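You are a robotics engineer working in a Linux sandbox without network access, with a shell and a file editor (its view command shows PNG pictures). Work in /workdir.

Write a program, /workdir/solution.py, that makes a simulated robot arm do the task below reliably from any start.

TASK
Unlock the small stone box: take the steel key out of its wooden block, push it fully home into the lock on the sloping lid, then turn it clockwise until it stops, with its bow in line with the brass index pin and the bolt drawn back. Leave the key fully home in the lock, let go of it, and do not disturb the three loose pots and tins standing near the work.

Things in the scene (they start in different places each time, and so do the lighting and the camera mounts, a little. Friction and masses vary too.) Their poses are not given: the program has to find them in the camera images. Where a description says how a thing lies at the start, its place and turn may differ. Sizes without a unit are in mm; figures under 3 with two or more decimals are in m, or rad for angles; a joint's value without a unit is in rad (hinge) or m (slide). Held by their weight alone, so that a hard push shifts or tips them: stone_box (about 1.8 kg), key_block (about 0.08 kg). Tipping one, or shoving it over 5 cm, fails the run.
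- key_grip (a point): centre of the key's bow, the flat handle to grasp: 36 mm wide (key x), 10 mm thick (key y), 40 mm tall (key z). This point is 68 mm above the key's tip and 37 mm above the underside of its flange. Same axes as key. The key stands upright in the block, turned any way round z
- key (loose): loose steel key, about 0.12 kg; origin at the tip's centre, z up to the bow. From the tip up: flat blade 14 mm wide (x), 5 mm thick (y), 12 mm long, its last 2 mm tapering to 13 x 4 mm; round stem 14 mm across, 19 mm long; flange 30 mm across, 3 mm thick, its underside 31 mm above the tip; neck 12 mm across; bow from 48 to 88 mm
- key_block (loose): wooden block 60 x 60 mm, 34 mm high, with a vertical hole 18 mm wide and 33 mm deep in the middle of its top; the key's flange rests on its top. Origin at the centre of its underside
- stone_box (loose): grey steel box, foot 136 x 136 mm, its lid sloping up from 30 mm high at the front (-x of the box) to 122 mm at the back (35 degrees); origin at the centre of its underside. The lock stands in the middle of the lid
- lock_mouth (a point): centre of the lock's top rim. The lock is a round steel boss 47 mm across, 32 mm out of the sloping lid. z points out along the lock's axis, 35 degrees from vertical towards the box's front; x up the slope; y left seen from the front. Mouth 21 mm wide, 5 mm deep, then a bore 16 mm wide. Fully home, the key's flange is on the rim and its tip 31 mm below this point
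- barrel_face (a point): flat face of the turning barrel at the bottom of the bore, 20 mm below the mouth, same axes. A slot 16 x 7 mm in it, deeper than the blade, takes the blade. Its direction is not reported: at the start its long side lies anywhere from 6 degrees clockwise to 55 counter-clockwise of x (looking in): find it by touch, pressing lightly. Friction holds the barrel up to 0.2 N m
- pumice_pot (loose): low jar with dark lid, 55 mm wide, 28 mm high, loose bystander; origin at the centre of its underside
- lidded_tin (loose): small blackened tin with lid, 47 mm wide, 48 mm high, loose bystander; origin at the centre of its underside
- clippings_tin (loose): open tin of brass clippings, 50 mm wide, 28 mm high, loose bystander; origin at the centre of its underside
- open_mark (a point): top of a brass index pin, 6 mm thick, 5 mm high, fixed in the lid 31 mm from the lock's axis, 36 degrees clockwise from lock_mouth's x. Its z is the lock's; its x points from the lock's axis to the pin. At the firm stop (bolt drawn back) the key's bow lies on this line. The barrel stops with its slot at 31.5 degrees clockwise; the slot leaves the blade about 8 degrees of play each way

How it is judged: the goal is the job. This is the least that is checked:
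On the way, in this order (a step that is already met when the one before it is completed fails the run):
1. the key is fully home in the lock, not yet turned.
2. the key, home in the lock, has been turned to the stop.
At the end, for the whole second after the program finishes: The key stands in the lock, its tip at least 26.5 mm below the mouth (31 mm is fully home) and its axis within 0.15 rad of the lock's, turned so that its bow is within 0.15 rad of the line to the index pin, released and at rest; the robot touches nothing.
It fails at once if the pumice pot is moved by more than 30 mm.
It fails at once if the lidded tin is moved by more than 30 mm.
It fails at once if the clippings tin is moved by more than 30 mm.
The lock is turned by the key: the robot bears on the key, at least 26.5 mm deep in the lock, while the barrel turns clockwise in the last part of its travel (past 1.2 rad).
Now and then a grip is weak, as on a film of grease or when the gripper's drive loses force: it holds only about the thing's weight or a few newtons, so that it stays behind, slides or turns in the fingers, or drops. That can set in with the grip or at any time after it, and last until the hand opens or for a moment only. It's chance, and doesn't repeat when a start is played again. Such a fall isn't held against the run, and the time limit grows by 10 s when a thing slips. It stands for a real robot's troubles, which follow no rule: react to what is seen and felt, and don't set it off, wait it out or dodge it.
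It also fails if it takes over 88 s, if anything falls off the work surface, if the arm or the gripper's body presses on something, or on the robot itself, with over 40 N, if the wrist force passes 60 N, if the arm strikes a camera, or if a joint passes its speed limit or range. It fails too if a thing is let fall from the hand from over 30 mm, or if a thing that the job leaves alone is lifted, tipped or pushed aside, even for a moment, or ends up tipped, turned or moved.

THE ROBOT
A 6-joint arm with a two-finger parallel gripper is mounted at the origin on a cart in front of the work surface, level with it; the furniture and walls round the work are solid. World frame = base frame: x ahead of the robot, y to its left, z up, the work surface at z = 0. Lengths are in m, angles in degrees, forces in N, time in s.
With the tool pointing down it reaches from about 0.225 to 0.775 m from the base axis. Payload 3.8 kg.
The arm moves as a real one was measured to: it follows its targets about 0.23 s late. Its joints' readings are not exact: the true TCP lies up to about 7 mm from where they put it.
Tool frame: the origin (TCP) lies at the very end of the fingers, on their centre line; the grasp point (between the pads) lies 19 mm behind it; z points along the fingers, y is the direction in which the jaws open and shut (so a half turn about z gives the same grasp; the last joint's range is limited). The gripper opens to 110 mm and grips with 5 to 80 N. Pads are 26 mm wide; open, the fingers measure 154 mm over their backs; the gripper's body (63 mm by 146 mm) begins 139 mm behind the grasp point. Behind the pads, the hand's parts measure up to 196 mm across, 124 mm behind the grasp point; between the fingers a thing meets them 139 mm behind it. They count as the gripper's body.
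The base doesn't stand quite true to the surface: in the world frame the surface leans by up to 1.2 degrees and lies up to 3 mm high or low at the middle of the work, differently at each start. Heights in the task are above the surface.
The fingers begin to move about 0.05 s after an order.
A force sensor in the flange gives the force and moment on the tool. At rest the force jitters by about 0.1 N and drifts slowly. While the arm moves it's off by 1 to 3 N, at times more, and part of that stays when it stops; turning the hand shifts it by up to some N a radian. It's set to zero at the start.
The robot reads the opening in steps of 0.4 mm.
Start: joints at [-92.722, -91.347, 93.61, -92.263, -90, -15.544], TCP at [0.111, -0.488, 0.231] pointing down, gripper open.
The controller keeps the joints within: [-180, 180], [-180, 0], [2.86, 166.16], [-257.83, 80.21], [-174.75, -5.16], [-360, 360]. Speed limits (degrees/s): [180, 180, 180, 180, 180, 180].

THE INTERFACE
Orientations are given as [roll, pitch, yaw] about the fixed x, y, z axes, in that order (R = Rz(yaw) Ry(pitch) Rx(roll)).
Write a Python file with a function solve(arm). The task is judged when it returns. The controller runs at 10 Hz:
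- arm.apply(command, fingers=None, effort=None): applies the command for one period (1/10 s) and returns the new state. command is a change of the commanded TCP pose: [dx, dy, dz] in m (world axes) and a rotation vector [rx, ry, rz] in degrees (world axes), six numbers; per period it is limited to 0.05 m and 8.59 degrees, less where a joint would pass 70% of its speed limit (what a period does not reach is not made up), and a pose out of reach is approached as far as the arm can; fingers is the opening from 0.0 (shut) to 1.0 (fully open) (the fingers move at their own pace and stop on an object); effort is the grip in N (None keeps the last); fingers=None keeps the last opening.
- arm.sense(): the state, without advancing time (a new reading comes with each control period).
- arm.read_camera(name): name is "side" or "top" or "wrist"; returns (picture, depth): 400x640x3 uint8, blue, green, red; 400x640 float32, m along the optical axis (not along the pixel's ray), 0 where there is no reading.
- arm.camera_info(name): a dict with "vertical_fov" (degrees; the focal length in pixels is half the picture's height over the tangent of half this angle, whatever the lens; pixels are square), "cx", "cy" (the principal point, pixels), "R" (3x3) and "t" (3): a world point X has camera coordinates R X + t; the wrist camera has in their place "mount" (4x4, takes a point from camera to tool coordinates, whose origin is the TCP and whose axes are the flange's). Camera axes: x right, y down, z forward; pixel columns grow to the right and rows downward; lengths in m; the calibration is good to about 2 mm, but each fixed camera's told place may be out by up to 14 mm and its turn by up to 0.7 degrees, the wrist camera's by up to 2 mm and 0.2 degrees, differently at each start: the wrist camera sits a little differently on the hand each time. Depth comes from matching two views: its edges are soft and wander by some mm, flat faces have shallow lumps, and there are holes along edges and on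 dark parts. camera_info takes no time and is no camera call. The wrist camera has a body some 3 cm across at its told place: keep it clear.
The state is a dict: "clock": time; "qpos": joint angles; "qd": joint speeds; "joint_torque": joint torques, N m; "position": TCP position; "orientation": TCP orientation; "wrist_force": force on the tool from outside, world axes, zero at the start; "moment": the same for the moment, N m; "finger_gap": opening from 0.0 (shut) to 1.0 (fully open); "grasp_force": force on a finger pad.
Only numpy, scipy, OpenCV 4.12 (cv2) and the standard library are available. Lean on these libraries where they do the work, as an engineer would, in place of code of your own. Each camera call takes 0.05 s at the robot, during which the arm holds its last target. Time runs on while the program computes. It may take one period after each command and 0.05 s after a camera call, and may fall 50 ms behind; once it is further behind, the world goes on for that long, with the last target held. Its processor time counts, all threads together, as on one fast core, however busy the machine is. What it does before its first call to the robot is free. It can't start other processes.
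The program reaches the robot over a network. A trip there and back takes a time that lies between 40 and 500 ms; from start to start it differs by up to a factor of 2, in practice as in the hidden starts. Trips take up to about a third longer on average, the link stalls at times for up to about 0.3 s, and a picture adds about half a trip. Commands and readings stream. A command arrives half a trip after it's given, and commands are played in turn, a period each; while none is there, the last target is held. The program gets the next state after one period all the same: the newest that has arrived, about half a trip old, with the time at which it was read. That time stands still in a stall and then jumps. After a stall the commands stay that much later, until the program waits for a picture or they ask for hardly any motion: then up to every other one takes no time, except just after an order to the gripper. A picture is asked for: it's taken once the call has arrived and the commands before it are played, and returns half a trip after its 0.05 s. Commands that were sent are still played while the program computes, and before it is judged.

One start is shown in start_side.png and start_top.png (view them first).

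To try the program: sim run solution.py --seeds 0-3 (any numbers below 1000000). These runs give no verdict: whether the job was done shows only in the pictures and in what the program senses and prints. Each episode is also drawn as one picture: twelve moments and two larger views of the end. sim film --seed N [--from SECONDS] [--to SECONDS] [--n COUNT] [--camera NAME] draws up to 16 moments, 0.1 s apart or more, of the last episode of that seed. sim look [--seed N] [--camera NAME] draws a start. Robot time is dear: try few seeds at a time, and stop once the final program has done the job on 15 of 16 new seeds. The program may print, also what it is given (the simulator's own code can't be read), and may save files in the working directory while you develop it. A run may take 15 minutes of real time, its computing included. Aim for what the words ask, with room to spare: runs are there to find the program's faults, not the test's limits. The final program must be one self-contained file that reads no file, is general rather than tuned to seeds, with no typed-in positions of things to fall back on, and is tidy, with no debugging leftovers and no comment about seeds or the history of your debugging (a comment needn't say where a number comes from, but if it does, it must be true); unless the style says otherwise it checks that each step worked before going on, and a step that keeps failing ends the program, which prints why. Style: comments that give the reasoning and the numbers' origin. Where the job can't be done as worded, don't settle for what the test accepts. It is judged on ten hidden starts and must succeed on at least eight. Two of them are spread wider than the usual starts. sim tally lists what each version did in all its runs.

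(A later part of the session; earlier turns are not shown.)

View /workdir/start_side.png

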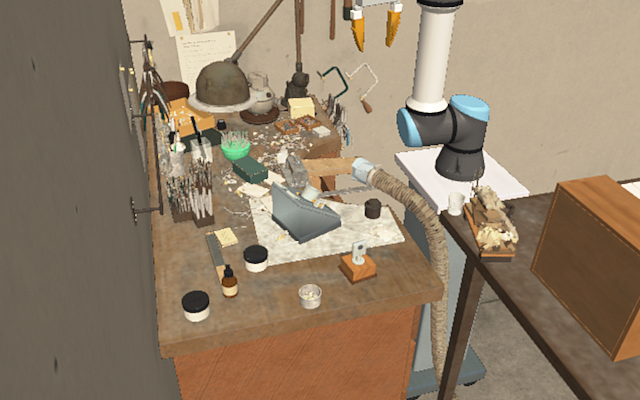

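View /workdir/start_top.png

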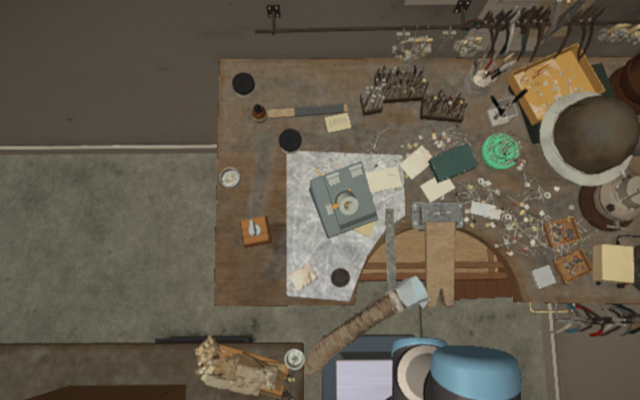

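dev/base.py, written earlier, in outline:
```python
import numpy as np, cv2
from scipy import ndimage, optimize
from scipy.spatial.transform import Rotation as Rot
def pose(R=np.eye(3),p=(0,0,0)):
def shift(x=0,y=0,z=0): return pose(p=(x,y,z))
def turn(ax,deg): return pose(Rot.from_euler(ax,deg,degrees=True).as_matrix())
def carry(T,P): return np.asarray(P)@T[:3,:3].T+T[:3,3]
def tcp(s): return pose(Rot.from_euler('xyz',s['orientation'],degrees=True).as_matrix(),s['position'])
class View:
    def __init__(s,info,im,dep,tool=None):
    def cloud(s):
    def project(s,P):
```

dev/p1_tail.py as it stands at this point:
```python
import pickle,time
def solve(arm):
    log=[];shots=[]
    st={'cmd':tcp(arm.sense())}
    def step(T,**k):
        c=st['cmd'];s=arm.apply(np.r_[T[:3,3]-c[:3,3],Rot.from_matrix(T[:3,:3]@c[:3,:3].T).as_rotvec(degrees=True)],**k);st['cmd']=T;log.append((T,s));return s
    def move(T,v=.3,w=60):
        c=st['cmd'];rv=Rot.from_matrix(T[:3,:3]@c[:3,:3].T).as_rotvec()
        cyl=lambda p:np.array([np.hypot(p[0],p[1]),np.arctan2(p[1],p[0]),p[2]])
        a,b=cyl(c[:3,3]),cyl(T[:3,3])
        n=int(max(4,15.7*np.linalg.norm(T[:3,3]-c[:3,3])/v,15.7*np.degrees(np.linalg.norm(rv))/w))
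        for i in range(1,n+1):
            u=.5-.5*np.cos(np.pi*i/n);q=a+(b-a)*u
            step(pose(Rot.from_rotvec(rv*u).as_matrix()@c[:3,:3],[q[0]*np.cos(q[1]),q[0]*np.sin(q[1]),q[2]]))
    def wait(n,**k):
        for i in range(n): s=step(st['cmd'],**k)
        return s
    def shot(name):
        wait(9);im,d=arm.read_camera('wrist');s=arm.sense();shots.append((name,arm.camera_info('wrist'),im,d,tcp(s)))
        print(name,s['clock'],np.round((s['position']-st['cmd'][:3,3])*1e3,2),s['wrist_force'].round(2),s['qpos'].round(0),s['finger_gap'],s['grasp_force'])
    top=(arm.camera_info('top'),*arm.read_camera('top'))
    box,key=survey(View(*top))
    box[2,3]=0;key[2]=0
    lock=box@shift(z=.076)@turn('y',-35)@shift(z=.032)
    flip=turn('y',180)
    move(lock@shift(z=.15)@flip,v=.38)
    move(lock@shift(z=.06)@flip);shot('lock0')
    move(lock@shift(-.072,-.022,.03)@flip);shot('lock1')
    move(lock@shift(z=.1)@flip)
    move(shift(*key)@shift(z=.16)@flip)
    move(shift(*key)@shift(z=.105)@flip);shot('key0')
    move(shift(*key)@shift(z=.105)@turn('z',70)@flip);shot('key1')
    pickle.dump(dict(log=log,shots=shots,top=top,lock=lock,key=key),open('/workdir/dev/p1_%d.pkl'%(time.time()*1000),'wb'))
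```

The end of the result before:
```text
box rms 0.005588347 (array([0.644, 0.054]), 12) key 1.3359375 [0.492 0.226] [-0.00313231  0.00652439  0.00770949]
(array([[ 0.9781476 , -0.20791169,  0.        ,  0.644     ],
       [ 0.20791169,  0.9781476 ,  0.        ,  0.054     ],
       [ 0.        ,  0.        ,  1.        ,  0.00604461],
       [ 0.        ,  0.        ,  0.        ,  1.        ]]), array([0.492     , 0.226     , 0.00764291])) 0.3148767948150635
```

```bash
cd /workdir; sim run dev/p1.py --seeds 1-2; cd dev; cat > v1.py <<'E'
from base import *
import pickle,glob
rows=[]
for f in sorted(glob.glob('p1_*.pkl'))[:1]:
    d=pickle.load(open(f,'rb'))
    for n,info,im,dep,T in d['shots']:
        h=cv2.applyColorMap(np.clip((dep-.2)/.16*255,0,255).astype('u1'),cv2.COLORMAP_TURBO);h[dep==0]=0
        rows.append(np.hstack([im,h]))
cv2.imwrite('v.png',np.vstack(rows))
E
python3 v1.py
```

View /workdir/dev/v.png

```text
seed 1: ran (16.06 s, 0.1 s of it while the program computed)
  peaks (forces smoothed over 0.04 s; joint_speed as a share of its limit): {'wrist_N': 1.69, 'joint_speed': 0.37}
  printed:
    box rms 0.00489326 (array([0.604, 0.046]), 24) key 1.3359375 [0.552 0.302] [-0.01940842  0.00402579  0.00226426]
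    lock0 5.15 [-0.01  0.    0.01] [-1.87  5.51  2.43] [ -29. -101.  129. -142.  -63.  -47.] 0.9990588235294118 0.0
    lock1 7.15 [ 0.   -0.    0.01] [-0.88  5.92  2.05] [ -37.  -98.  138. -149.  -60.  -56.] 0.9990588235294118 0.0
    key0 11.1333 [ 0.01 -0.01  0.  ] [1.96 5.36 0.56] [  16.  -71.   88. -107.  -90.   16.] 0.9990588235294118 0.0
    key1 14.5333 [-0. -0.  0.] [-2.52  7.85 -0.17] [  16.  -71.   88. -107.  -90.  -54.] 0.9990588235294118 0.0
seed 2: ran (15.31 s, 0.09 s of it while the program computed)
  peaks (forces smoothed over 0.04 s; joint_speed as a share of its limit): {'wrist_N': 1.86, 'joint_speed': 0.43}
  printed:
    box rms 0.0065045953 (array([0.628, 0.154]), -6) key 1.3359375 [0.5  0.27] [0.00634115 0.01345685 0.0010062 ]
    lock0 5.4583 [-0.01 -0.01  0.01] [-0.48  1.58  0.68] [   7.  -92.  125. -157.  -97.   10.] 0.9990588235294118 0.0
    lock1 7.2833 [ 0.   -0.    0.01] [-0.55  1.53  0.66] [   5.  -91.  137. -170.  -96.    9.] 0.9990588235294118 0.0
    key0 10.5583 [-0.01  0.    0.  ] [-0.07  1.24 -0.19] [  15.  -79.   99. -110.  -90.   15.] 0.9990588235294118 0.0
    key1 13.8583 [-0.   -0.    0.01] [-2.04  1.2   0.31] [  15.  -79.   99. -110.  -90.  -55.] 0.9990588235294118 0.0
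seed 1 drawn, picture: /workdir/pics/film_3_1.png
seed 2 drawn, picture: /workdir/pics/film_3_2.png
2 run
```

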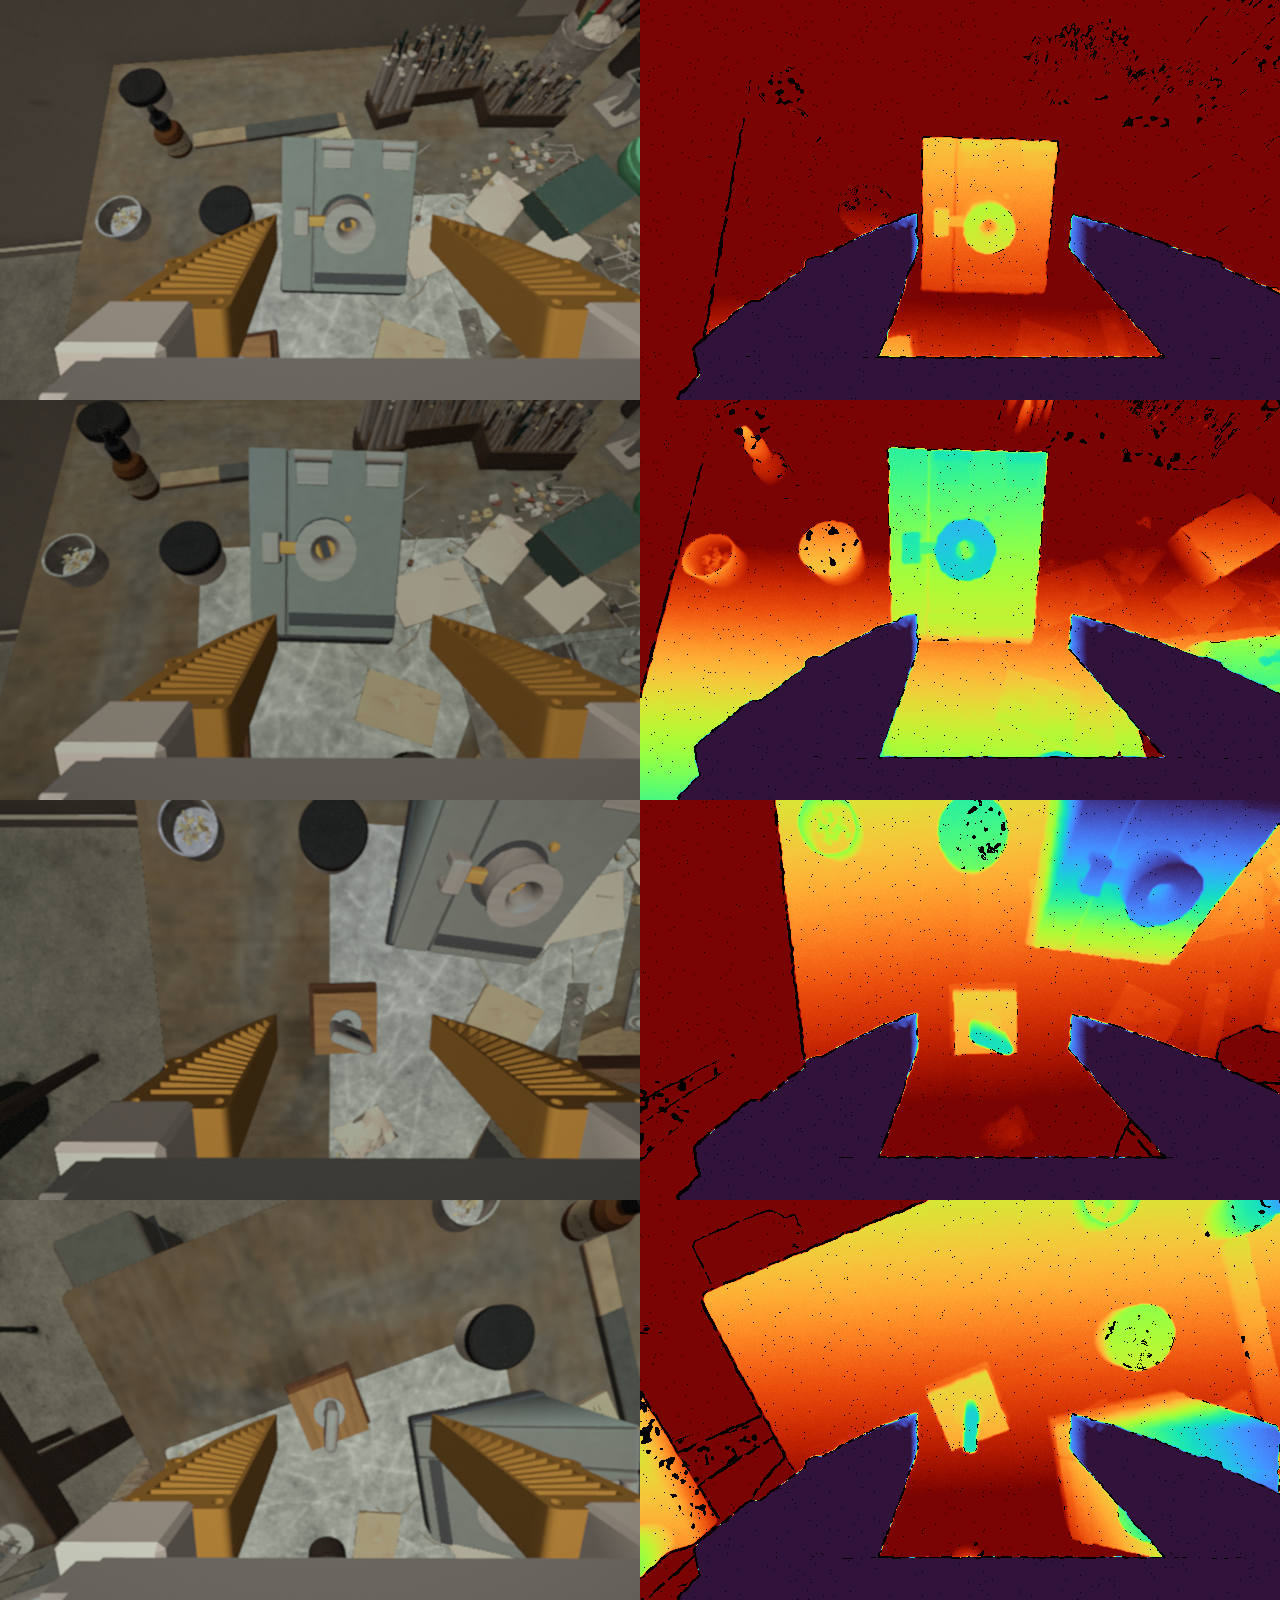

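```bash
cd /workdir/dev; ls; cat > v2.py <<'E'
from base import *
import pickle,glob
def ortho(v,T,half,res):
    g=np.arange(-half,half+res/2,res);x,y=np.meshgrid(-g,-g,indexing='ij')
    uv=v.project(carry(T,np.dstack([x,y,0*x]))).astype('f4')
    return uv
rows=[]
for f in sorted(glob.glob('p1_*.pkl')):
    d=pickle.load(open(f,'rb'));a=[];b=[]
    for n,info,im,dep,T in d['shots']:
        v=View(info,im,dep,T);P,c=v.cloud()
        if 'lock' in n:
            F=d['lock']
            for it in range(3):
                L=carry(inv(F),P);r=np.hypot(L[:,0],L[:,1]);k=(r>.03)&(r<.055)&(L[:,1]<.025)&(abs(L[:,2]+.032)<[.02,.003,.002][it])
                pl=np.linalg.lstsq(np.c_[L[k,:2],np.ones(k.sum())],L[k,2],rcond=None)[0]
                k2=(r<.04)&(L[:,2]>pl[2]+.026)
                F=F@shift(*L[k2,:2].mean(0),pl[2]+.032)@turn('y',-np.degrees(pl[0]))@turn('x',np.degrees(pl[1]))
            print(n,F[:3,3].round(4),F[:3,2].round(4),np.degrees(np.arccos(F[2,2])),np.median(L[k2,2]),L[k,2].std())
        else:
            F=shift(*d['key'])@shift(z=.034)
            L=carry(inv(F),P);r=np.hypot(L[:,0],L[:,1]);z=np.median(L[(r<.035)&(abs(L[:,2])<.012),2]);k=(r<.04)&(L[:,2]>z+.05)
            F=F@shift(*L[k,:2].mean(0),z);print(n,F[:3,3].round(4),np.percentile(L[k,2],[50,90])-z)
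        uv=ortho(v,F,.04,.0002)
        vv,uu=np.mgrid[:400,:640];Z=carry(inv(F)@v.T,np.dstack([(uu-v.c[0])/v.f*dep,(vv-v.c[1])/v.f*dep,dep]))[...,2]
        h=cv2.applyColorMap(np.clip((Z+(.035 if 'lock' in n else .003))/(.04 if 'lock' in n else .064)*255,0,255).astype('u1'),cv2.COLORMAP_TURBO);h[dep==0]=0
        a.append(cv2.convertScaleAbs(cv2.remap(im,uv,None,cv2.INTER_CUBIC),alpha=1.5));b.append(cv2.remap(h,uv,None,cv2.INTER_NEAREST))
        for q in (a,b):cv2.drawMarker(q[-1],(200,200),(0,0,255),0,8)
    rows+=[np.hstack(a),np.hstack(b)]
cv2.imwrite('v.png',np.vstack(rows))
E
python3 v2.py
```

View /workdir/dev/v.png

```text
base.py
m.png
p0.py
p0_1799214580092.pkl
p1.py
p1_1799214957951.pkl
p1_1799214961591.pkl
p1_tail.py
v.png
v0.py
v1.py
lock0 [0.6252 0.1562 0.1185] [-0.5692  0.0483  0.8208] 34.83997596576683 0.22131841267973668 0.0009032344917607071
lock1 [0.5695 0.1577 0.0795] [-0.5632  0.0555  0.8245] 34.465108485072605 0.1916087083496999 0.0007941496295980021
key0 [0.5224 0.2699 0.0308] [0.24040531 0.24444364]
key1 [0.5074 0.2917 0.0309] [0.24028886 0.24433649]
lock0 [0.6066 0.0467 0.1101] [-0.5114 -0.2523  0.8215] 34.76967138290588 0.23201173187697027 0.0008803364026490245
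lock1 [0.5973 0.0291 0.1   ] [-0.5105 -0.2432  0.8248] 34.43655116700283 -0.0002698147009689289 0.0007169175671650892
key0 [0.5759 0.3015 0.0298] [0.24208022 0.24615745]
key1 [0.5603 0.3239 0.03  ] [0.24192293 0.24601329]
```

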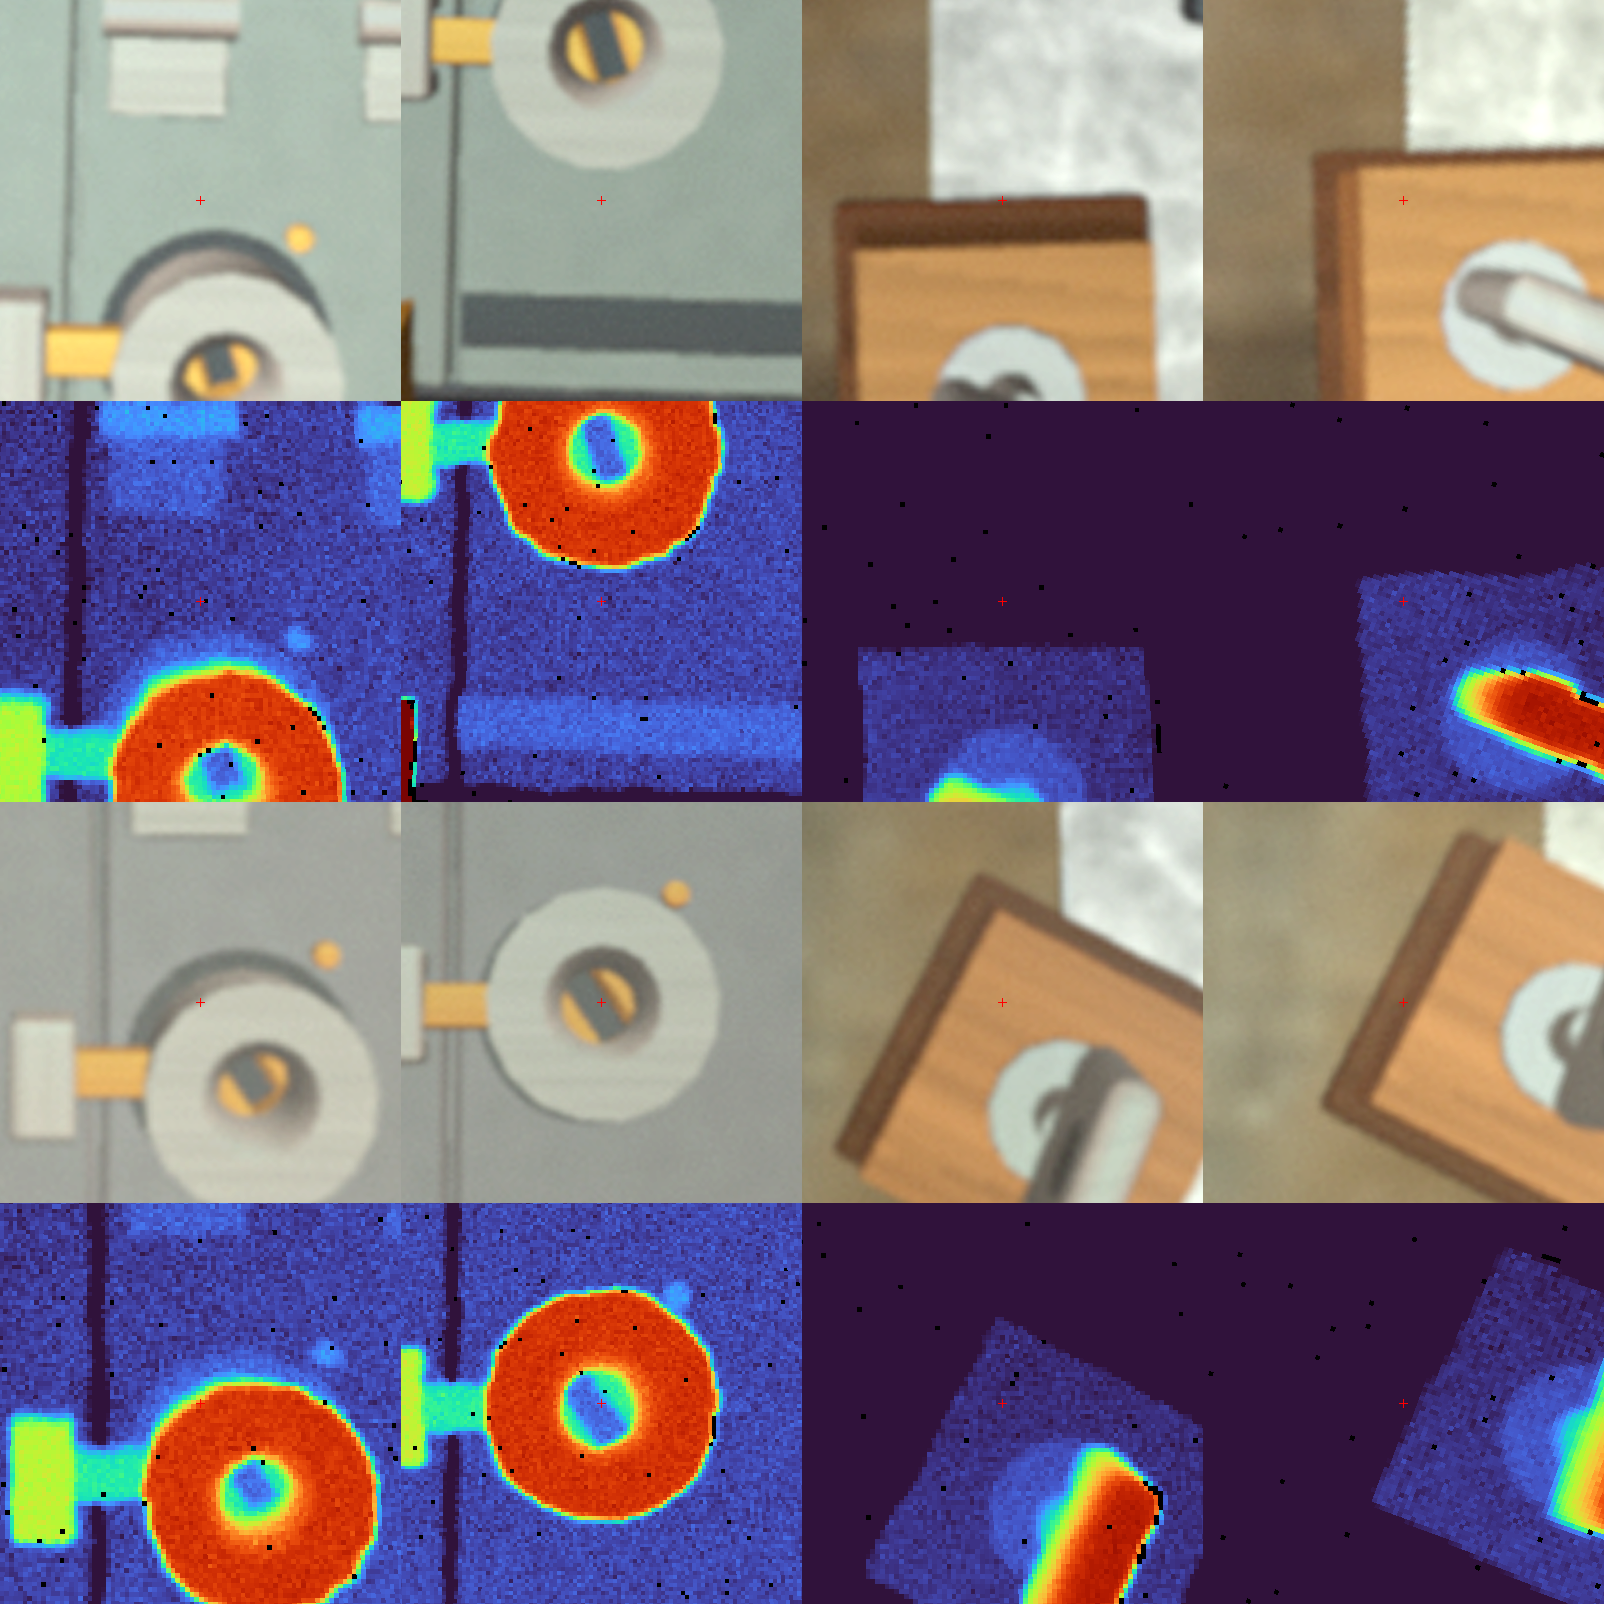

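```bash
cd /workdir/dev; cat > fine.py <<'E'
def sample(view,P,im=None):
    uv=view.project(P).astype('f4')
    return cv2.remap((view.im if im is None else im).astype('f4'),uv,None,cv2.INTER_LINEAR)
def circle_edge(view,F,radius,reach,im=None):
    a=np.radians(np.arange(0,360,4));d=np.c_[np.cos(a),np.sin(a),0*a]
    r=radius+np.arange(-reach,reach,.0001)
    S=sample(view,carry(F,d[:,None]*r[None,:,None]),im)
    G=ndimage.gaussian_filter1d(np.atleast_3d(S),4,axis=1,order=1,mode='nearest');G=np.linalg.norm(G,axis=2)
    i=G.argmax(1);w=G.max(1);w=np.minimum(w/np.median(w),1)
    E=d[:,:2]*r[i,None]
    f=optimize.least_squares(lambda p:w*(np.linalg.norm(E/MM-p[:2],axis=1)-p[2]),[0,0,radius/MM],loss='cauchy',f_scale=.2)
    return f.x*MM,np.mean(abs(f.fun/np.maximum(w,1e-3))<.4)
def fit_lock(view,F):
    P,_=view.cloud();P=P[np.linalg.norm(P-F[:3,3],axis=1)<.11]
    for tol in (.015,.003,.002):
        L=carry(inv(F),P);r=np.hypot(L[:,0],L[:,1])
        k=(r>.034)&(abs(L[:,0])<.05)&(L[:,1]<.028)&(L[:,1]>-.06)
        k&=abs(L[:,2]-np.median(L[k,2]))<tol
        pl=np.linalg.lstsq(np.c_[L[k,:2],np.ones(k.sum())],L[k,2],rcond=None)[0]
        k2=(r<.045)&(abs(L[:,2]-pl[2]-.032)<.004)
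        F=F@shift(*L[k2,:2].mean(0),pl[2]+.032)@turn('y',-np.degrees(pl[0]))@turn('x',np.degrees(pl[1]))
    c,q=circle_edge(view,F,.0235,.002);c2,q2=circle_edge(view,F,.011,.002)
    print(' lock depth',(F[:3,3]*1e3).round(2),'rimz',round(np.median(L[k2,2])*1e3,2),'outer',(c*1e3).round(2),round(q,2),'inner',(c2*1e3).round(2),round(q2,2))
    F=F@shift(*c[:2])
    F=F@turn('z',np.degrees(np.arctan2(F[2,1],F[2,0])))
    a=np.radians(np.arange(-52,-20,.25));r=np.arange(.029,.0331,.0005)
    S=sample(view,carry(F,np.dstack([np.outer(np.cos(a),r),np.outer(np.sin(a),r),np.full((len(a),len(r)),-.027)])))
    b=((S[...,2]-S[...,0])/(S[...,2]+S[...,0]+1)).mean(1);b-=np.median(b);w=np.maximum(b-b.max()/2,0)
    print('  pin',np.degrees(w@a/w.sum()),b.max(),(F[:3,3]*1e3).round(2),F[:3,2].round(4))
    return F
def fit_key(view,base):
    P,_=view.cloud();L=P-base;r=np.hypot(L[:,0],L[:,1])
    z=np.median(L[(r<.03)&(abs(L[:,2]-.034)<.014),2])
    k=(r<.04)&(L[:,2]>z+.052)&(L[:,2]<z+.062)
    c=L[k,:2].mean(0);w,v=np.linalg.eigh(np.cov(L[k,:2].T));yaw=np.degrees(np.arctan2(v[1,1],v[0,1]))
    r=np.linalg.norm(L[:,:2]-c,axis=1);z=np.median(L[(r>.018)&(r<.028)&(abs(L[:,2]-z)<.003),2])
    F=shift(*(base+[*c,z+.003]))
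    im=view.im.astype('f4');ch=(im[...,2]-im[...,0])
    e,q=circle_edge(view,F,.015,.003,ch)
    print(' key',(F[:3,3]*1e3).round(2),'yaw',yaw%180,'size',np.sqrt(12*w)*1e3,'top',np.percentile(L[k,2]-z,[50,90]),'fl',(e*1e3).round(2),round(q,2),(F[:2,3]+e[:2])*1e3)
    return F@shift(*e[:2],-.034)@turn('z',yaw)
E
cat > v3.py <<'E'
from base import *
exec(open('fine.py').read())
import pickle,glob
for f in sorted(glob.glob('p1_*.pkl')):
    d=pickle.load(open(f,'rb'))
    for n,info,im,dep,T in d['shots']:
        v=View(info,im,dep,T)
        fit_lock(v,d['lock']) if 'lock' in n else fit_key(v,d['key'])
    print(info['mount'][:3,3])
    P,c=View(info,im,dep,np.eye(4)).cloud()
    for sg in(-1,1):
      for z in(-.1,-.06,-.03,-.01):
        k=(abs(P[:,2]-z)<.004)&(P[:,1]*sg>0)&(abs(P[:,0])<.025)&(abs(P[:,1])<.1);print('  finger',sg,z,np.percentile(P[k,0]*1e3,[3,97]).round(1),np.percentile(P[k,1]*1e3*sg,[3,20,97]).round(1))
for T,s in d['log'][:60:2]: print(s['clock'],((s['position']-T[:3,3])*1e3).round(1),s['wrist_force'].round(2),s['moment'].round(3))
E
python3 v3.py
```

```text
 lock depth [594.2  154.18  96.51] rimz -0.26 outer [-0.54 -0.17 23.34] 0.92 inner [-0.31 -0.09 11.29] 0.74
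  pin -36.436765958608795 0.36706564 [593.74 154.06  96.21] [-0.566   0.0597  0.8222]
 lock depth [594.16 154.39  96.42] rimz -0.22 outer [-0.65 -0.33 23.2 ] 1.0 inner [-0.32 -0.27 11.37] 0.74
  pin -37.19138378851431 0.4042167 [593.59 154.12  96.05] [-0.566   0.0594  0.8223]
 key [485.   268.33  33.77] yaw 66.41778128301459 size [ 8.3648114  32.72133835] top [0.05595578 0.05731726] fl [-1.55  0.26 15.  ] 0.62 [483.451071   268.58393056]
 key [484.84 270.39  33.81] yaw 66.61750502501543 size [ 8.17663033 33.77237241] top [0.05611842 0.05732055] fl [-0.13 -0.54 14.98] 0.89 [484.7088389  269.85416613]
[-0.07237185  0.02211186 -0.22054752]
  finger -1 -0.1 [-12.8  11.2] [55.6 56.2 91.1]
  finger -1 -0.06 [-12.8  11.2] [55.8 56.2 84.5]
  finger -1 -0.03 [-12.8  11.7] [55.8 56.2 74.8]
  finger -1 -0.01 [-12.2  12.3] [55.8 56.2 73.7]
  finger 1 -0.1 [-13.   9.] [53.3 54.  89.5]
  finger 1 -0.06 [-13.   10.4] [53.5 54.  82.4]
  finger 1 -0.03 [-13.   11.5] [53.3 53.6 75.5]
  finger 1 -0.01 [-13.   14.7] [53.4 53.7 71.8]
 lock depth [597.39  29.37  99.  ] rimz -0.22 outer [-0.49 -0.12 23.31] 0.92 inner [-0.25 -0.32 11.28] 0.68
  pin -36.49323439451068 0.3281406 [597.07  29.09  98.73] [-0.5085 -0.2425  0.8262]
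 lock depth [597.33  29.19  99.95] rimz -0.18 outer [-0.49 -0.36 23.25] 0.99 inner [-0.22 -0.37 11.39] 0.8
  pin -36.875525690811955 0.3537662 [597.11  28.69  99.67] [-0.5103 -0.2422  0.8252]
 key [556.13 290.4   32.47] yaw 157.62988991931243 size [ 7.98610165 32.67722871] top [0.0562615  0.05753853] fl [-2.09 -0.8  15.04] 0.57 [554.04205111 289.60066623]
 key [554.29 291.43  32.73] yaw 157.36897072108366 size [ 8.28955669 31.30783432] top [0.05605737 0.05731736] fl [-1.11 -1.21 14.96] 0.68 [553.18319474 290.212668  ]
[-0.07236998  0.02210787 -0.22055065]
  finger -1 -0.1 [-13.6  10.3] [54.2 54.7 89.8]
  finger -1 -0.06 [-13.5  10.5] [54.3 54.7 80.9]
  finger -1 -0.03 [-13.3   9.7] [54.1 54.3 73.9]
  finger -1 -0.01 [-13.3  11.3] [54.  54.3 80.5]
  finger 1 -0.1 [-13.5   8.8] [55.  55.4 91.1]
  finger 1 -0.06 [-13.3   9.2] [54.9 55.2 83.3]
  finger 1 -0.03 [-13.3  10.2] [54.9 55.2 78. ]
  finger 1 -0.01 [-12.9  15.3] [54.9 55.1 78.6]
0.6417 [-2.2 -0.5  0. ] [-0.01  0.08  0.1 ] [-0.002 -0.001  0.001]
0.8167 [-19.9  -4.7   0.2] [-0.1   0.17 -0.08] [ 0.001  0.006 -0.004]
1.05 [-53.5 -14.6   0.5] [-0.14 -0.37  0.12] [-0.013  0.029 -0.002]
1.1583 [-99.9 -32.9   0.9] [-0.03  0.04 -0.22] [-0.004 -0.006 -0.006]
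1.4 [-149.   -61.     1.4] [-0.12 -0.12 -0.02] [-0.022  0.11  -0.006]
1.5917 [-188.1  -98.2    1.8] [-1.    1.51 -0.82] [-0.012  0.148 -0.005]
1.7667 [-213.5 -143.1    2.2] [-1.15  0.94  0.03] [ 0.005  0.216 -0.01 ]
1.925 [-224.9 -192.3    2.5] [1.13 0.94 0.94] [ 0.049  0.297 -0.024]
2.225 [-178.1 -214.     2.3] [2.95 2.94 0.34] [ 0.074  0.498 -0.045]
2.4083 [-148.4 -237.3    2.3] [0.59 1.61 1.69] [ 0.082  0.653 -0.037]
2.5667 [-118.1 -250.3    2.3] [ 1.    2.94 -0.29] [ 0.051  0.783 -0.04 ]
2.85 [ -60.5 -203.8    1.7] [1.14 3.43 1.42] [-0.026  1.013 -0.042]
3.0167 [ -35.9 -176.     1.5] [0.6  4.08 1.01] [-0.095  1.137 -0.041]
3.2333 [ -14.6 -118.2    1. ] [ 0.32  5.21 -0.21] [-0.203  1.268 -0.023]
3.45 [-27.9 -72.9  37.4] [-0.92  5.98  2.25] [-0.304  1.361 -0.007]
3.6083 [-48.4 -53.7  74. ] [-1.29  5.99  0.04] [-0.367  1.393 -0.005]
3.8167 [-47.2 -30.2  73.8] [-1.28  6.01  1.19] [-0.43   1.438  0.01 ]
3.975 [-41.7 -22.   66.5] [-3.93  5.5   1.96] [-0.476  1.44  -0.019]
4.2417 [-12.1  -7.5  20.3] [-0.88  5.74  0.38] [-0.528  1.439 -0.063]
4.4083 [-3.3 -2.1  5.3] [-1.72  5.8   1.95] [-0.522  1.451 -0.043]
5.25 [4.1 5.7 9.6] [-2.04  5.46  2.15] [-0.523  1.452 -0.045]
5.4083 [24.8 31.9 56.2] [-1.9   5.39  2.25] [-0.516  1.453 -0.046]
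5.725 [29.  36.7 65.4] [-1.67  6.    2.87] [-0.447  1.347 -0.038]
5.9333 [21.9 26.3 47.9] [-1.01  6.21  2.43] [-0.408  1.297 -0.027]
6.1083 [ 9.   9.8 18.4] [-2.41  6.04  0.43] [-0.65   1.593 -0.092]
6.3333 [1.5 1.6 3. ] [-2.17  5.85  1.02] [-0.551  1.492 -0.069]
6.5333 [0.3 0.3 0.5] [-1.13  5.73  1.54] [-0.528  1.439 -0.061]
7.3917 [ -3.   -9.5 -34.1] [-1.01  5.89  1.93] [-0.519  1.435 -0.059]
7.6 [ -7.5 -25.1 -89.2] [-0.88  6.05  2.03] [-0.516  1.424 -0.055]
7.8 [ -8.8 -28.9 -92.8] [-2.44  4.88  0.8 ] [-0.624  1.586 -0.073]
```

```bash
cd /workdir/dev; python3 - <<'E'
t=open('p1_tail.py').read()
t=t[:t.index("    move(lock@shift(z=.15)")]
t=t.replace("s['finger_gap'],s['grasp_force'])","s['finger_gap'],s['grasp_force']);return View(*shots[-1][1:])")
t+='''
    az=np.degrees(np.arctan2(key[1],key[0]))
    move(shift(*key)@shift(z=.2)@flip,v=.45)
    move(shift(*key)@shift(z=.115)@flip)
    v=shot('key0');K=fit_key(v,key)
    P=carry(inv(v.tool),v.cloud()[0]);k=(P[:,2]>-.1)&(P[:,2]<-.02)&(abs(P[:,0])<.008)&(abs(abs(P[:,1])-.055)<.004)
    dy=(np.median(P[k&(P[:,1]>0),1])+np.median(P[k&(P[:,1]<0),1]))/2;print('dy',dy)
    if K[0,0]<0:K=K@turn('z',180)
    move(K@shift(z=.1)@flip);K=fit_key(shot('key1'),K[:3,3])
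    if K[0,0]<0:K=K@turn('z',180)
    wait(1,fingers=.4)
    G=K@shift(z=.049)@flip@shift(y=-dy)
    move(G,v=.1);shot('pre');wait(5,fingers=0,effort=60);shot('held0')
    move(shift(z=.05)@G,v=.06);shot('held1')
    move(shift(z=.15)@G)
    move(lock@shift(-.04,0,.09)@flip);L=fit_lock(shot('lock0'),lock)
    hand=shift(z=.049)@flip@shift(y=-dy)
    move(L@shift(z=.008)@hand,v=.1);shot('lock1')
    s=wait(3);f0=s['wrist_force'];m0=s['moment'];R=L[:3,:3]
    def go(z,a):
        s=step(L@shift(z=z)@turn('z',a)@hand);f=(s['wrist_force']-f0)@R;m=(s['moment']-m0)@R
        X=inv(L)@tcp(s)@inv(hand)
        print('%.2f z %.2f a %.1f'%(s['clock'],z*1e3,a),(X[:3,3]*1e3).round(2),f.round(1),m.round(3));return f,m
    z=.008;a=0
    while z>-.031:
        z-=.001 if z>-.009 else .0005 if z>-.018 else .00012
        f,m=go(z,a)
        if f[2]>4 or np.linalg.norm(f)>20:break
    for i in range(6):f,m=go(z,a)
    f1=f[2]
    while a<60 and f[2]>f1*.3 and np.linalg.norm(f)<30:
        a+=1;f,m=go(z,a)
    for i in range(6):f,m=go(z,a)
    while z>-.034:
        z-=.0005 if z>-.029 else .00012
        f,m=go(z,a)
        if f[2]>5 or np.linalg.norm(f)>20:break
    shot('home')
    while a>-45 and abs(m[2])<.5 and z<-.028:
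        a-=3 if a>-28 else .6;f,m=go(z,a)
    for i in range(6):f,m=go(z,a)
    shot('turned');wait(5,fingers=.5);move(st['cmd']@shift(z=-.06),v=.1);shot('end')
    pickle.dump(dict(log=log,shots=shots,top=top,lock=lock,key=key,L=L,K=K,dy=dy),open('/workdir/dev/p2_%d.pkl'%(time.time()*1000),'wb'))
'''
open('p2.py','w').write(open('base.py').read()+open('fine.py').read()+t)
E
cd ..; sim run dev/p2.py --seeds 2
```

```text
seed 2: ran (37.94 s, 0.22 s of it while the program computed)
  peaks (forces smoothed over 0.04 s; joint_speed as a share of its limit): {'wrist_N': 15.25, 'joint_speed': 0.32}
  printed:
    box rms 0.0065045953 (array([0.628, 0.154]), -6) key 1.3359375 [0.5  0.27] [0.00634115 0.01345685 0.0010062 ]
    key0 5.3583 [ -6.55 -13.88   0.5 ] [0.34 1.35 0.41] [  13.  -81.   99. -109.  -90.   13.] 0.9990588235294118 0.0
     key [484.83 267.95  33.72] yaw 65.7942915196388 size [ 8.54036275 32.64972416] top [0.05600128 0.05721722] fl [-1.36  0.6  14.93] 0.6 [483.46966051 268.5449944 ]
    dy -0.0012747251664518705
    key1 8.5917 [ -6.56 -13.88   0.49] [-1.45  1.52  0.03] [  14.  -82.  103. -111.  -90.  -52.] 0.9990588235294118 0.0
     key [484.88 270.18  33.78] yaw 68.52441874992704 size [ 8.65016917 32.03324878] top [0.05596743 0.0571287 ] fl [-0.35 -0.48 14.93] 0.86 [484.52475363 269.69989415]
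    pre 10.9667 [ -6.55 -13.88   0.49] [-2.01  1.48  0.08] [  14.  -79.  108. -119.  -90.  -55.] 0.40171945701357464 0.0
    held0 12.9083 [ -6.54 -13.86   0.53] [-1.56  1.08  0.68] [  14.  -79.  108. -119.  -90.  -55.] 0.06986425339366516 60.09952274080433
    held1 15.7667 [ -6.65 -13.9    0.37] [-2.26  2.29 -1.48] [  14.  -82.  103. -111.  -90.  -55.] 0.06986425339366516 60.100553875936384
    lock0 19.7667 [ -6.69 -13.86   0.25] [-0.57  2.26 -0.86] [   6. -100.  132. -156.  -97.   10.] 0.06986425339366516 60.102081140166774
     lock depth [595.05 155.63  96.77] rimz -0.3 outer [-1.18 -0.95 23.36] 0.87 inner [-1.06 -1.02 11.03] 0.73
      pin -37.95895869123478 0.36614516 [593.99 154.79  96.09] [-0.5653  0.0599  0.8227]
    lock1 21.8333 [ -6.68 -13.87   0.25] [-0.88  1.97 -1.13] [   5.  -94.  128. -158.  -96.    9.] 0.06986425339366516 60.10177784528423
    22.23 z 7.00 a 0.0 [ -4.16 -14.49  11.16] [ 0.  -0.1  0. ] [ 0.005 -0.003 -0.001]
    22.32 z 6.00 a 0.0 [ -4.14 -14.49  11.16] [-0.1 -0.  -0. ] [ 0.015 -0.001  0.003]
    22.37 z 5.00 a 0.0 [ -4.15 -14.5   11.16] [-0.  -0.1  0.1] [ 0.    -0.002 -0.002]
    22.46 z 4.00 a 0.0 [ -4.15 -14.5   11.16] [ 0.  -0.2  0.3] [ 0.012  0.004 -0.002]
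    22.61 z 3.00 a 0.0 [ -4.14 -14.5   11.09] [-0.2 -0.4  0.1] [ 0.003 -0.001  0.013]
    22.73 z 2.00 a 0.0 [ -4.12 -14.5   10.55] [ 0.2 -0.3  0.6] [ 0.004 -0.005 -0.009]
    22.77 z 1.00 a 0.0 [ -4.13 -14.49  10.18] [ 0.3 -0.8  0.5] [ 0.011  0.01  -0.003]
    22.88 z 0.00 a 0.0 [ -4.14 -14.49   9.34] [ 0.1 -0.1  0.2] [ 0.004  0.002 -0.001]
    22.99 z -1.00 a 0.0 [ -4.17 -14.5    8.28] [-0.1 -0.5  0.4] [ 0.012  0.009 -0.002]
    23.12 z -2.00 a 0.0 [ -4.15 -14.5    7.14] [ 0.2 -0.9  1.3] [ 0.026 -0.001  0.   ]
    23.18 z -3.00 a 0.0 [ -4.15 -14.5    6.7 ] [ 0.2 -0.5  0.5] [ 0.02  -0.003 -0.001]
    23.31 z -4.00 a 0.0 [ -4.15 -14.51   5.42] [ 0.2 -0.4  0.7] [ 0.021 -0.002  0.001]
    23.43 z -5.00 a 0.0 [ -4.15 -14.5    4.27] [ 0.2 -0.9  0.8] [ 0.027 -0.004 -0.003]
    23.53 z -6.00 a 0.0 [ -4.15 -14.5    3.2 ] [ 0.6 -0.8  0.4] [ 0.02   0.004 -0.007]
    23.63 z -7.00 a 0.0 [ -4.15 -14.51   2.2 ] [ 0.2 -0.5  0.5] [ 0.019  0.002 -0.002]
    23.68 z -8.00 a 0.0 [ -4.16 -14.5    1.7 ] [ 0.5 -0.6  0.4] [ 0.018  0.011 -0.002]
    23.82 z -9.00 a 0.0 [ -4.15 -14.5    0.38] [ 0.6 -1.   1. ] [ 0.02  -0.006 -0.003]
    23.93 z -9.50 a 0.0 [ -3.71 -14.46  -0.45] [-0.1 -1.1  8.7] [-0.214  0.02  -0.021]
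    24.02 z -9.50 a 0.0 [ -3.12 -14.43  -1.17] [ 0.9 -0.7 11.4] [-0.26  -0.539 -0.012]
    24.12 z -9.50 a 0.0 [ -2.51 -14.4   -1.88] [ 3.1 -1.  14.2] [-0.291 -1.084 -0.01 ]
    24.18 z -9.50 a 0.0 [ -2.2  -14.37  -2.32] [ 3.4 -0.7 14.8] [-0.26  -1.248 -0.007]
    24.28 z -9.50 a 0.0 [ -1.91 -14.34  -3.18] [ 3.4 -1.6 16.2] [-0.264 -1.519 -0.005]
    24.43 z -9.50 a 0.0 [ -2.05 -14.27  -4.39] [ 2.8 -1.1 14.8] [-0.105 -1.266 -0.003]
    24.52 z -9.50 a 0.0 [ -2.07 -14.29  -4.88] [ 2.8 -1.2 15. ] [-0.134 -1.326  0.01 ]
    24.62 z -9.50 a 1.0 [ -2.   -14.3   -5.08] [ 3.6 -1.2 15.7] [-0.174 -1.378 -0.011]
    24.70 z -9.50 a 2.0 [ -1.94 -14.32  -5.13] [ 3.5 -1.4 15.5] [-0.221 -1.412 -0.002]
    24.80 z -9.50 a 3.0 [ -1.9  -14.34  -5.17] [ 3.4 -1.4 15.9] [-0.261 -1.419 -0.016]
    24.93 z -9.50 a 4.0 [ -1.88 -14.33  -5.18] [ 3.6 -1.6 16.2] [-0.27  -1.427 -0.02 ]
    25.02 z -9.50 a 5.0 [ -1.88 -14.35  -5.19] [ 3.2 -1.6 16. ] [-0.318 -1.407 -0.012]
    25.06 z -9.50 a 6.0 [ -1.87 -14.35  -5.19] [ 3.  -1.7 16.1] [-0.375 -1.405 -0.007]
    25.21 z -9.50 a 7.0 [ -2.19 -14.36  -5.33] [ 2.1 -1.1 13.4] [-0.304 -1.063 -0.005]
    25.31 z -9.50 a 8.0 [ -2.39 -14.41  -5.43] [ 1.4 -1.1 12. ] [-0.35  -0.897 -0.014]
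    25.43 z -9.50 a 9.0 [ -2.55 -14.44  -5.51] [ 1.5 -1.1 12.5] [-0.39  -0.794 -0.024]
    25.50 z -9.50 a 10.0 [ -2.64 -14.45  -5.55] [ 1.2 -1.7 13. ] [-0.393 -0.719 -0.017]
    25.57 z -9.50 a 11.0 [ -2.69 -14.46  -5.58] [ 1.7 -1.6 12.3] [-0.408 -0.664 -0.023]
    25.67 z -9.50 a 12.0 [ -2.78 -14.48  -5.62] [ 1.4 -1.7 11.3] [-0.39  -0.583 -0.023]
    25.82 z -9.50 a 13.0 [ -2.91 -14.48  -5.68] [ 1.1 -1.5 11. ] [-0.391 -0.476 -0.032]
    25.89 z -9.50 a 14.0 [ -2.93 -14.48  -5.69] [ 1.4 -1.5 10.3] [-0.396 -0.435 -0.034]
    26.01 z -9.50 a 15.0 [ -3.   -14.49  -5.72] [ 1.3 -1.1 10.4] [-0.387 -0.393 -0.04 ]
    26.12 z -9.50 a 16.0 [ -3.06 -14.49  -5.74] [ 0.9 -2.4  9.9] [-0.395 -0.358 -0.028]
    26.21 z -9.50 a 17.0 [ -3.08 -14.5   -5.76] [ 0.7 -1.5 10.2] [-0.377 -0.328 -0.028]
    26.31 z -9.50 a 18.0 [ -3.11 -14.49  -5.77] [-0.5 -2.   9.2] [-0.391 -0.309 -0.001]
    26.37 z -9.50 a 19.0 [ -3.12 -14.5   -5.78] [-0.2 -1.6  9.5] [-0.372 -0.285 -0.024]
    26.37 z -9.50 a 20.0 [ -3.12 -14.5   -5.78] [-0.2 -1.6  9.5] [-0.372 -0.285 -0.024]
    26.60 z -9.50 a 21.0 [ -3.16 -14.5   -5.8 ] [-0.2 -2.   9.6] [-0.376 -0.261 -0.02 ]
    26.70 z -9.50 a 22.0 [ -3.17 -14.5   -5.8 ] [-0.1 -1.8  9.4] [-0.368 -0.258 -0.024]
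    26.80 z -9.50 a 23.0 [ -3.18 -14.5   -5.81] [ 0.4 -1.4  9.9] [-0.372 -0.263 -0.028]
    26.84 z -9.50 a 24.0 [ -3.18 -14.51  -5.81] [ 0.5 -1.8 10. ] [-0.36  -0.261 -0.036]
    26.93 z -9.50 a 25.0 [ -3.19 -14.51  -5.82] [ 0.1 -1.5  9.2] [-0.373 -0.271 -0.026]
    27.07 z -9.50 a 26.0 [ -3.21 -14.51  -5.83] [-0.1 -1.4  8.5] [-0.377 -0.291 -0.019]
    27.14 z -9.50 a 27.0 [ -3.21 -14.51  -5.83] [-0.1 -1.3  8.1] [-0.382 -0.29  -0.025]
    27.32 z -9.50 a 28.0 [ -3.27 -14.52  -5.87] [-0.  -1.2  8.2] [-0.349 -0.306 -0.025]
    27.40 z -9.50 a 29.0 [ -3.31 -14.49  -5.88] [ 0.4 -1.2  7.9] [-0.226 -0.262 -0.015]
    27.53 z -9.50 a 30.0 [ -3.41 -14.47  -5.94] [ 0.3 -1.4  6.3] [-0.191 -0.264 -0.013]
    27.61 z -9.50 a 31.0 [ -3.46 -14.47  -5.97] [-0.1 -1.4  5.9] [-0.186 -0.262 -0.013]
    27.70 z -9.50 a 32.0 [ -3.54 -14.48  -6.01] [ 0.3 -0.4  4.9] [-0.161 -0.237 -0.011]
    27.76 z -9.50 a 33.0 [ -3.59 -14.49  -6.04] [ 0.4 -0.3  4.8] [-0.185 -0.234 -0.013]
    27.86 z -9.50 a 34.0 [ -3.66 -14.5   -6.08] [ 0.  -0.9  3.9] [-0.162 -0.198 -0.02 ]
    27.95 z -9.50 a 34.0 [ -3.73 -14.51  -6.12] [ 0.1 -0.2  3.2] [-0.141 -0.174 -0.013]
    28.12 z -9.50 a 34.0 [ -3.84 -14.52  -6.18] [ 0.2 -0.5  2.4] [-0.136 -0.132 -0.022]
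    28.20 z -9.50 a 34.0 [ -3.87 -14.52  -6.2 ] [ 0.3 -0.7  2.7] [-0.11  -0.111 -0.009]
    28.32 z -9.50 a 34.0 [ -3.94 -14.52  -6.23] [ 0.1 -0.8  2.1] [-0.104 -0.091 -0.015]
    28.36 z -9.50 a 34.0 [ -3.94 -14.51  -6.23] [ 0.2 -0.6  2. ] [-0.087 -0.082 -0.015]
    28.52 z -9.50 a 34.0 [ -4.02 -14.39  -6.27] [ 0.5  0.1 -0.1] [ 0.247 -0.154 -0.002]
    28.62 z -10.00 a 34.0 [ -4.03 -14.39  -6.28] [0.3 0.2 0. ] [ 0.213 -0.146  0.008]
    28.67 z -10.50 a 34.0 [ -4.05 -14.39  -6.28] [0.7 0.  0.2] [ 0.214 -0.139  0.   ]
    28.76 z -11.00 a 34.0 [ -4.03 -14.4   -6.28] [0.6 0.2 0.2] [ 0.193 -0.134  0.004]
    28.83 z -11.50 a 34.0 [ -4.03 -14.4   -6.27] [1.  0.  0.4] [ 0.202 -0.132 -0.   ]
    29.02 z -12.00 a 34.0 [ -4.03 -14.39  -6.31] [0.3 0.1 0.5] [ 0.209 -0.117 -0.001]
    29.07 z -12.50 a 34.0 [ -4.03 -14.39  -6.42] [0.6 0.  0.4] [ 0.241 -0.111 -0.002]
    29.21 z -13.00 a 34.0 [ -4.01 -14.34  -6.85] [ 0.5 -0.1  0.9] [ 0.378 -0.147  0.007]
    29.32 z -13.50 a 34.0 [ -3.98 -14.28  -7.34] [0.  0.7 0.7] [ 0.483 -0.199  0.012]
    29.43 z -14.00 a 34.0 [ -3.97 -14.22  -7.81] [0.4 1.1 0.9] [ 0.64  -0.253  0.018]
    29.52 z -14.50 a 34.0 [ -3.95 -14.17  -8.29] [0.2 1.2 1.1] [ 0.736 -0.274  0.031]
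    29.57 z -15.00 a 34.0 [ -3.94 -14.15  -8.53] [0.3 1.4 0.9] [ 0.761 -0.3    0.014]
    29.72 z -15.50 a 34.0 [ -3.91 -14.12  -9.22] [0.1 1.9 1.1] [ 0.837 -0.337  0.026]
    29.78 z -16.00 a 34.0 [ -3.91 -14.1   -9.55] [0.1 1.9 1.1] [ 0.878 -0.351  0.033]
    29.87 z -16.50 a 34.0 [ -3.88 -14.08  -9.95] [-0.3  1.5  2.3] [ 0.884 -0.292  0.036]
    29.98 z -17.00 a 34.0 [ -3.73 -14.04 -10.4 ] [-1.3  0.8  7.1] [0.701 0.107 0.03 ]
    home 31.5333 [ -5.79 -13.75   2.09] [-7.97  2.01 12.03] [   5.  -91.  128. -162.  -96.  -25.] 0.06986425339366516 60.144129371583404
    31.60 z -17.00 a 34.0 [ -2.19 -14.24 -12.83] [ 1.7 -0.7 14.3] [-0.05  -1.104  0.   ]
    31.70 z -17.00 a 34.0 [ -2.19 -14.25 -12.83] [ 1.6 -0.5 14.7] [-0.039 -1.088 -0.005]
    31.83 z -17.00 a 34.0 [ -2.2  -14.26 -12.83] [ 1.6 -0.8 14.5] [-0.047 -1.097 -0.003]
    31.92 z -17.00 a 34.0 [ -2.19 -14.25 -12.83] [ 1.5 -0.6 14.4] [-0.052 -1.093 -0.006]
    32.03 z -17.00 a 34.0 [ -2.19 -14.26 -12.83] [ 1.4 -0.4 14.6] [-0.042 -1.091  0.002]
    32.15 z -17.00 a 34.0 [ -2.19 -14.27 -12.83] [ 1.5 -0.6 14.5] [-0.046 -1.098 -0.006]
    turned 33.6083 [ -5.8  -13.74   2.08] [-8.04  2.15 12.  ] [   5.  -91.  128. -162.  -96.  -25.] 0.06986425339366516 60.14414765384572
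    end 36.475 [ -6.55 -13.87   0.5 ] [-0.8   2.07 -0.31] [   6. -100.  128. -152.  -97.  -24.] 0.4995294117647059 0.0
seed 2 drawn, picture: /workdir/pics/film_4_2.png
1 run
```

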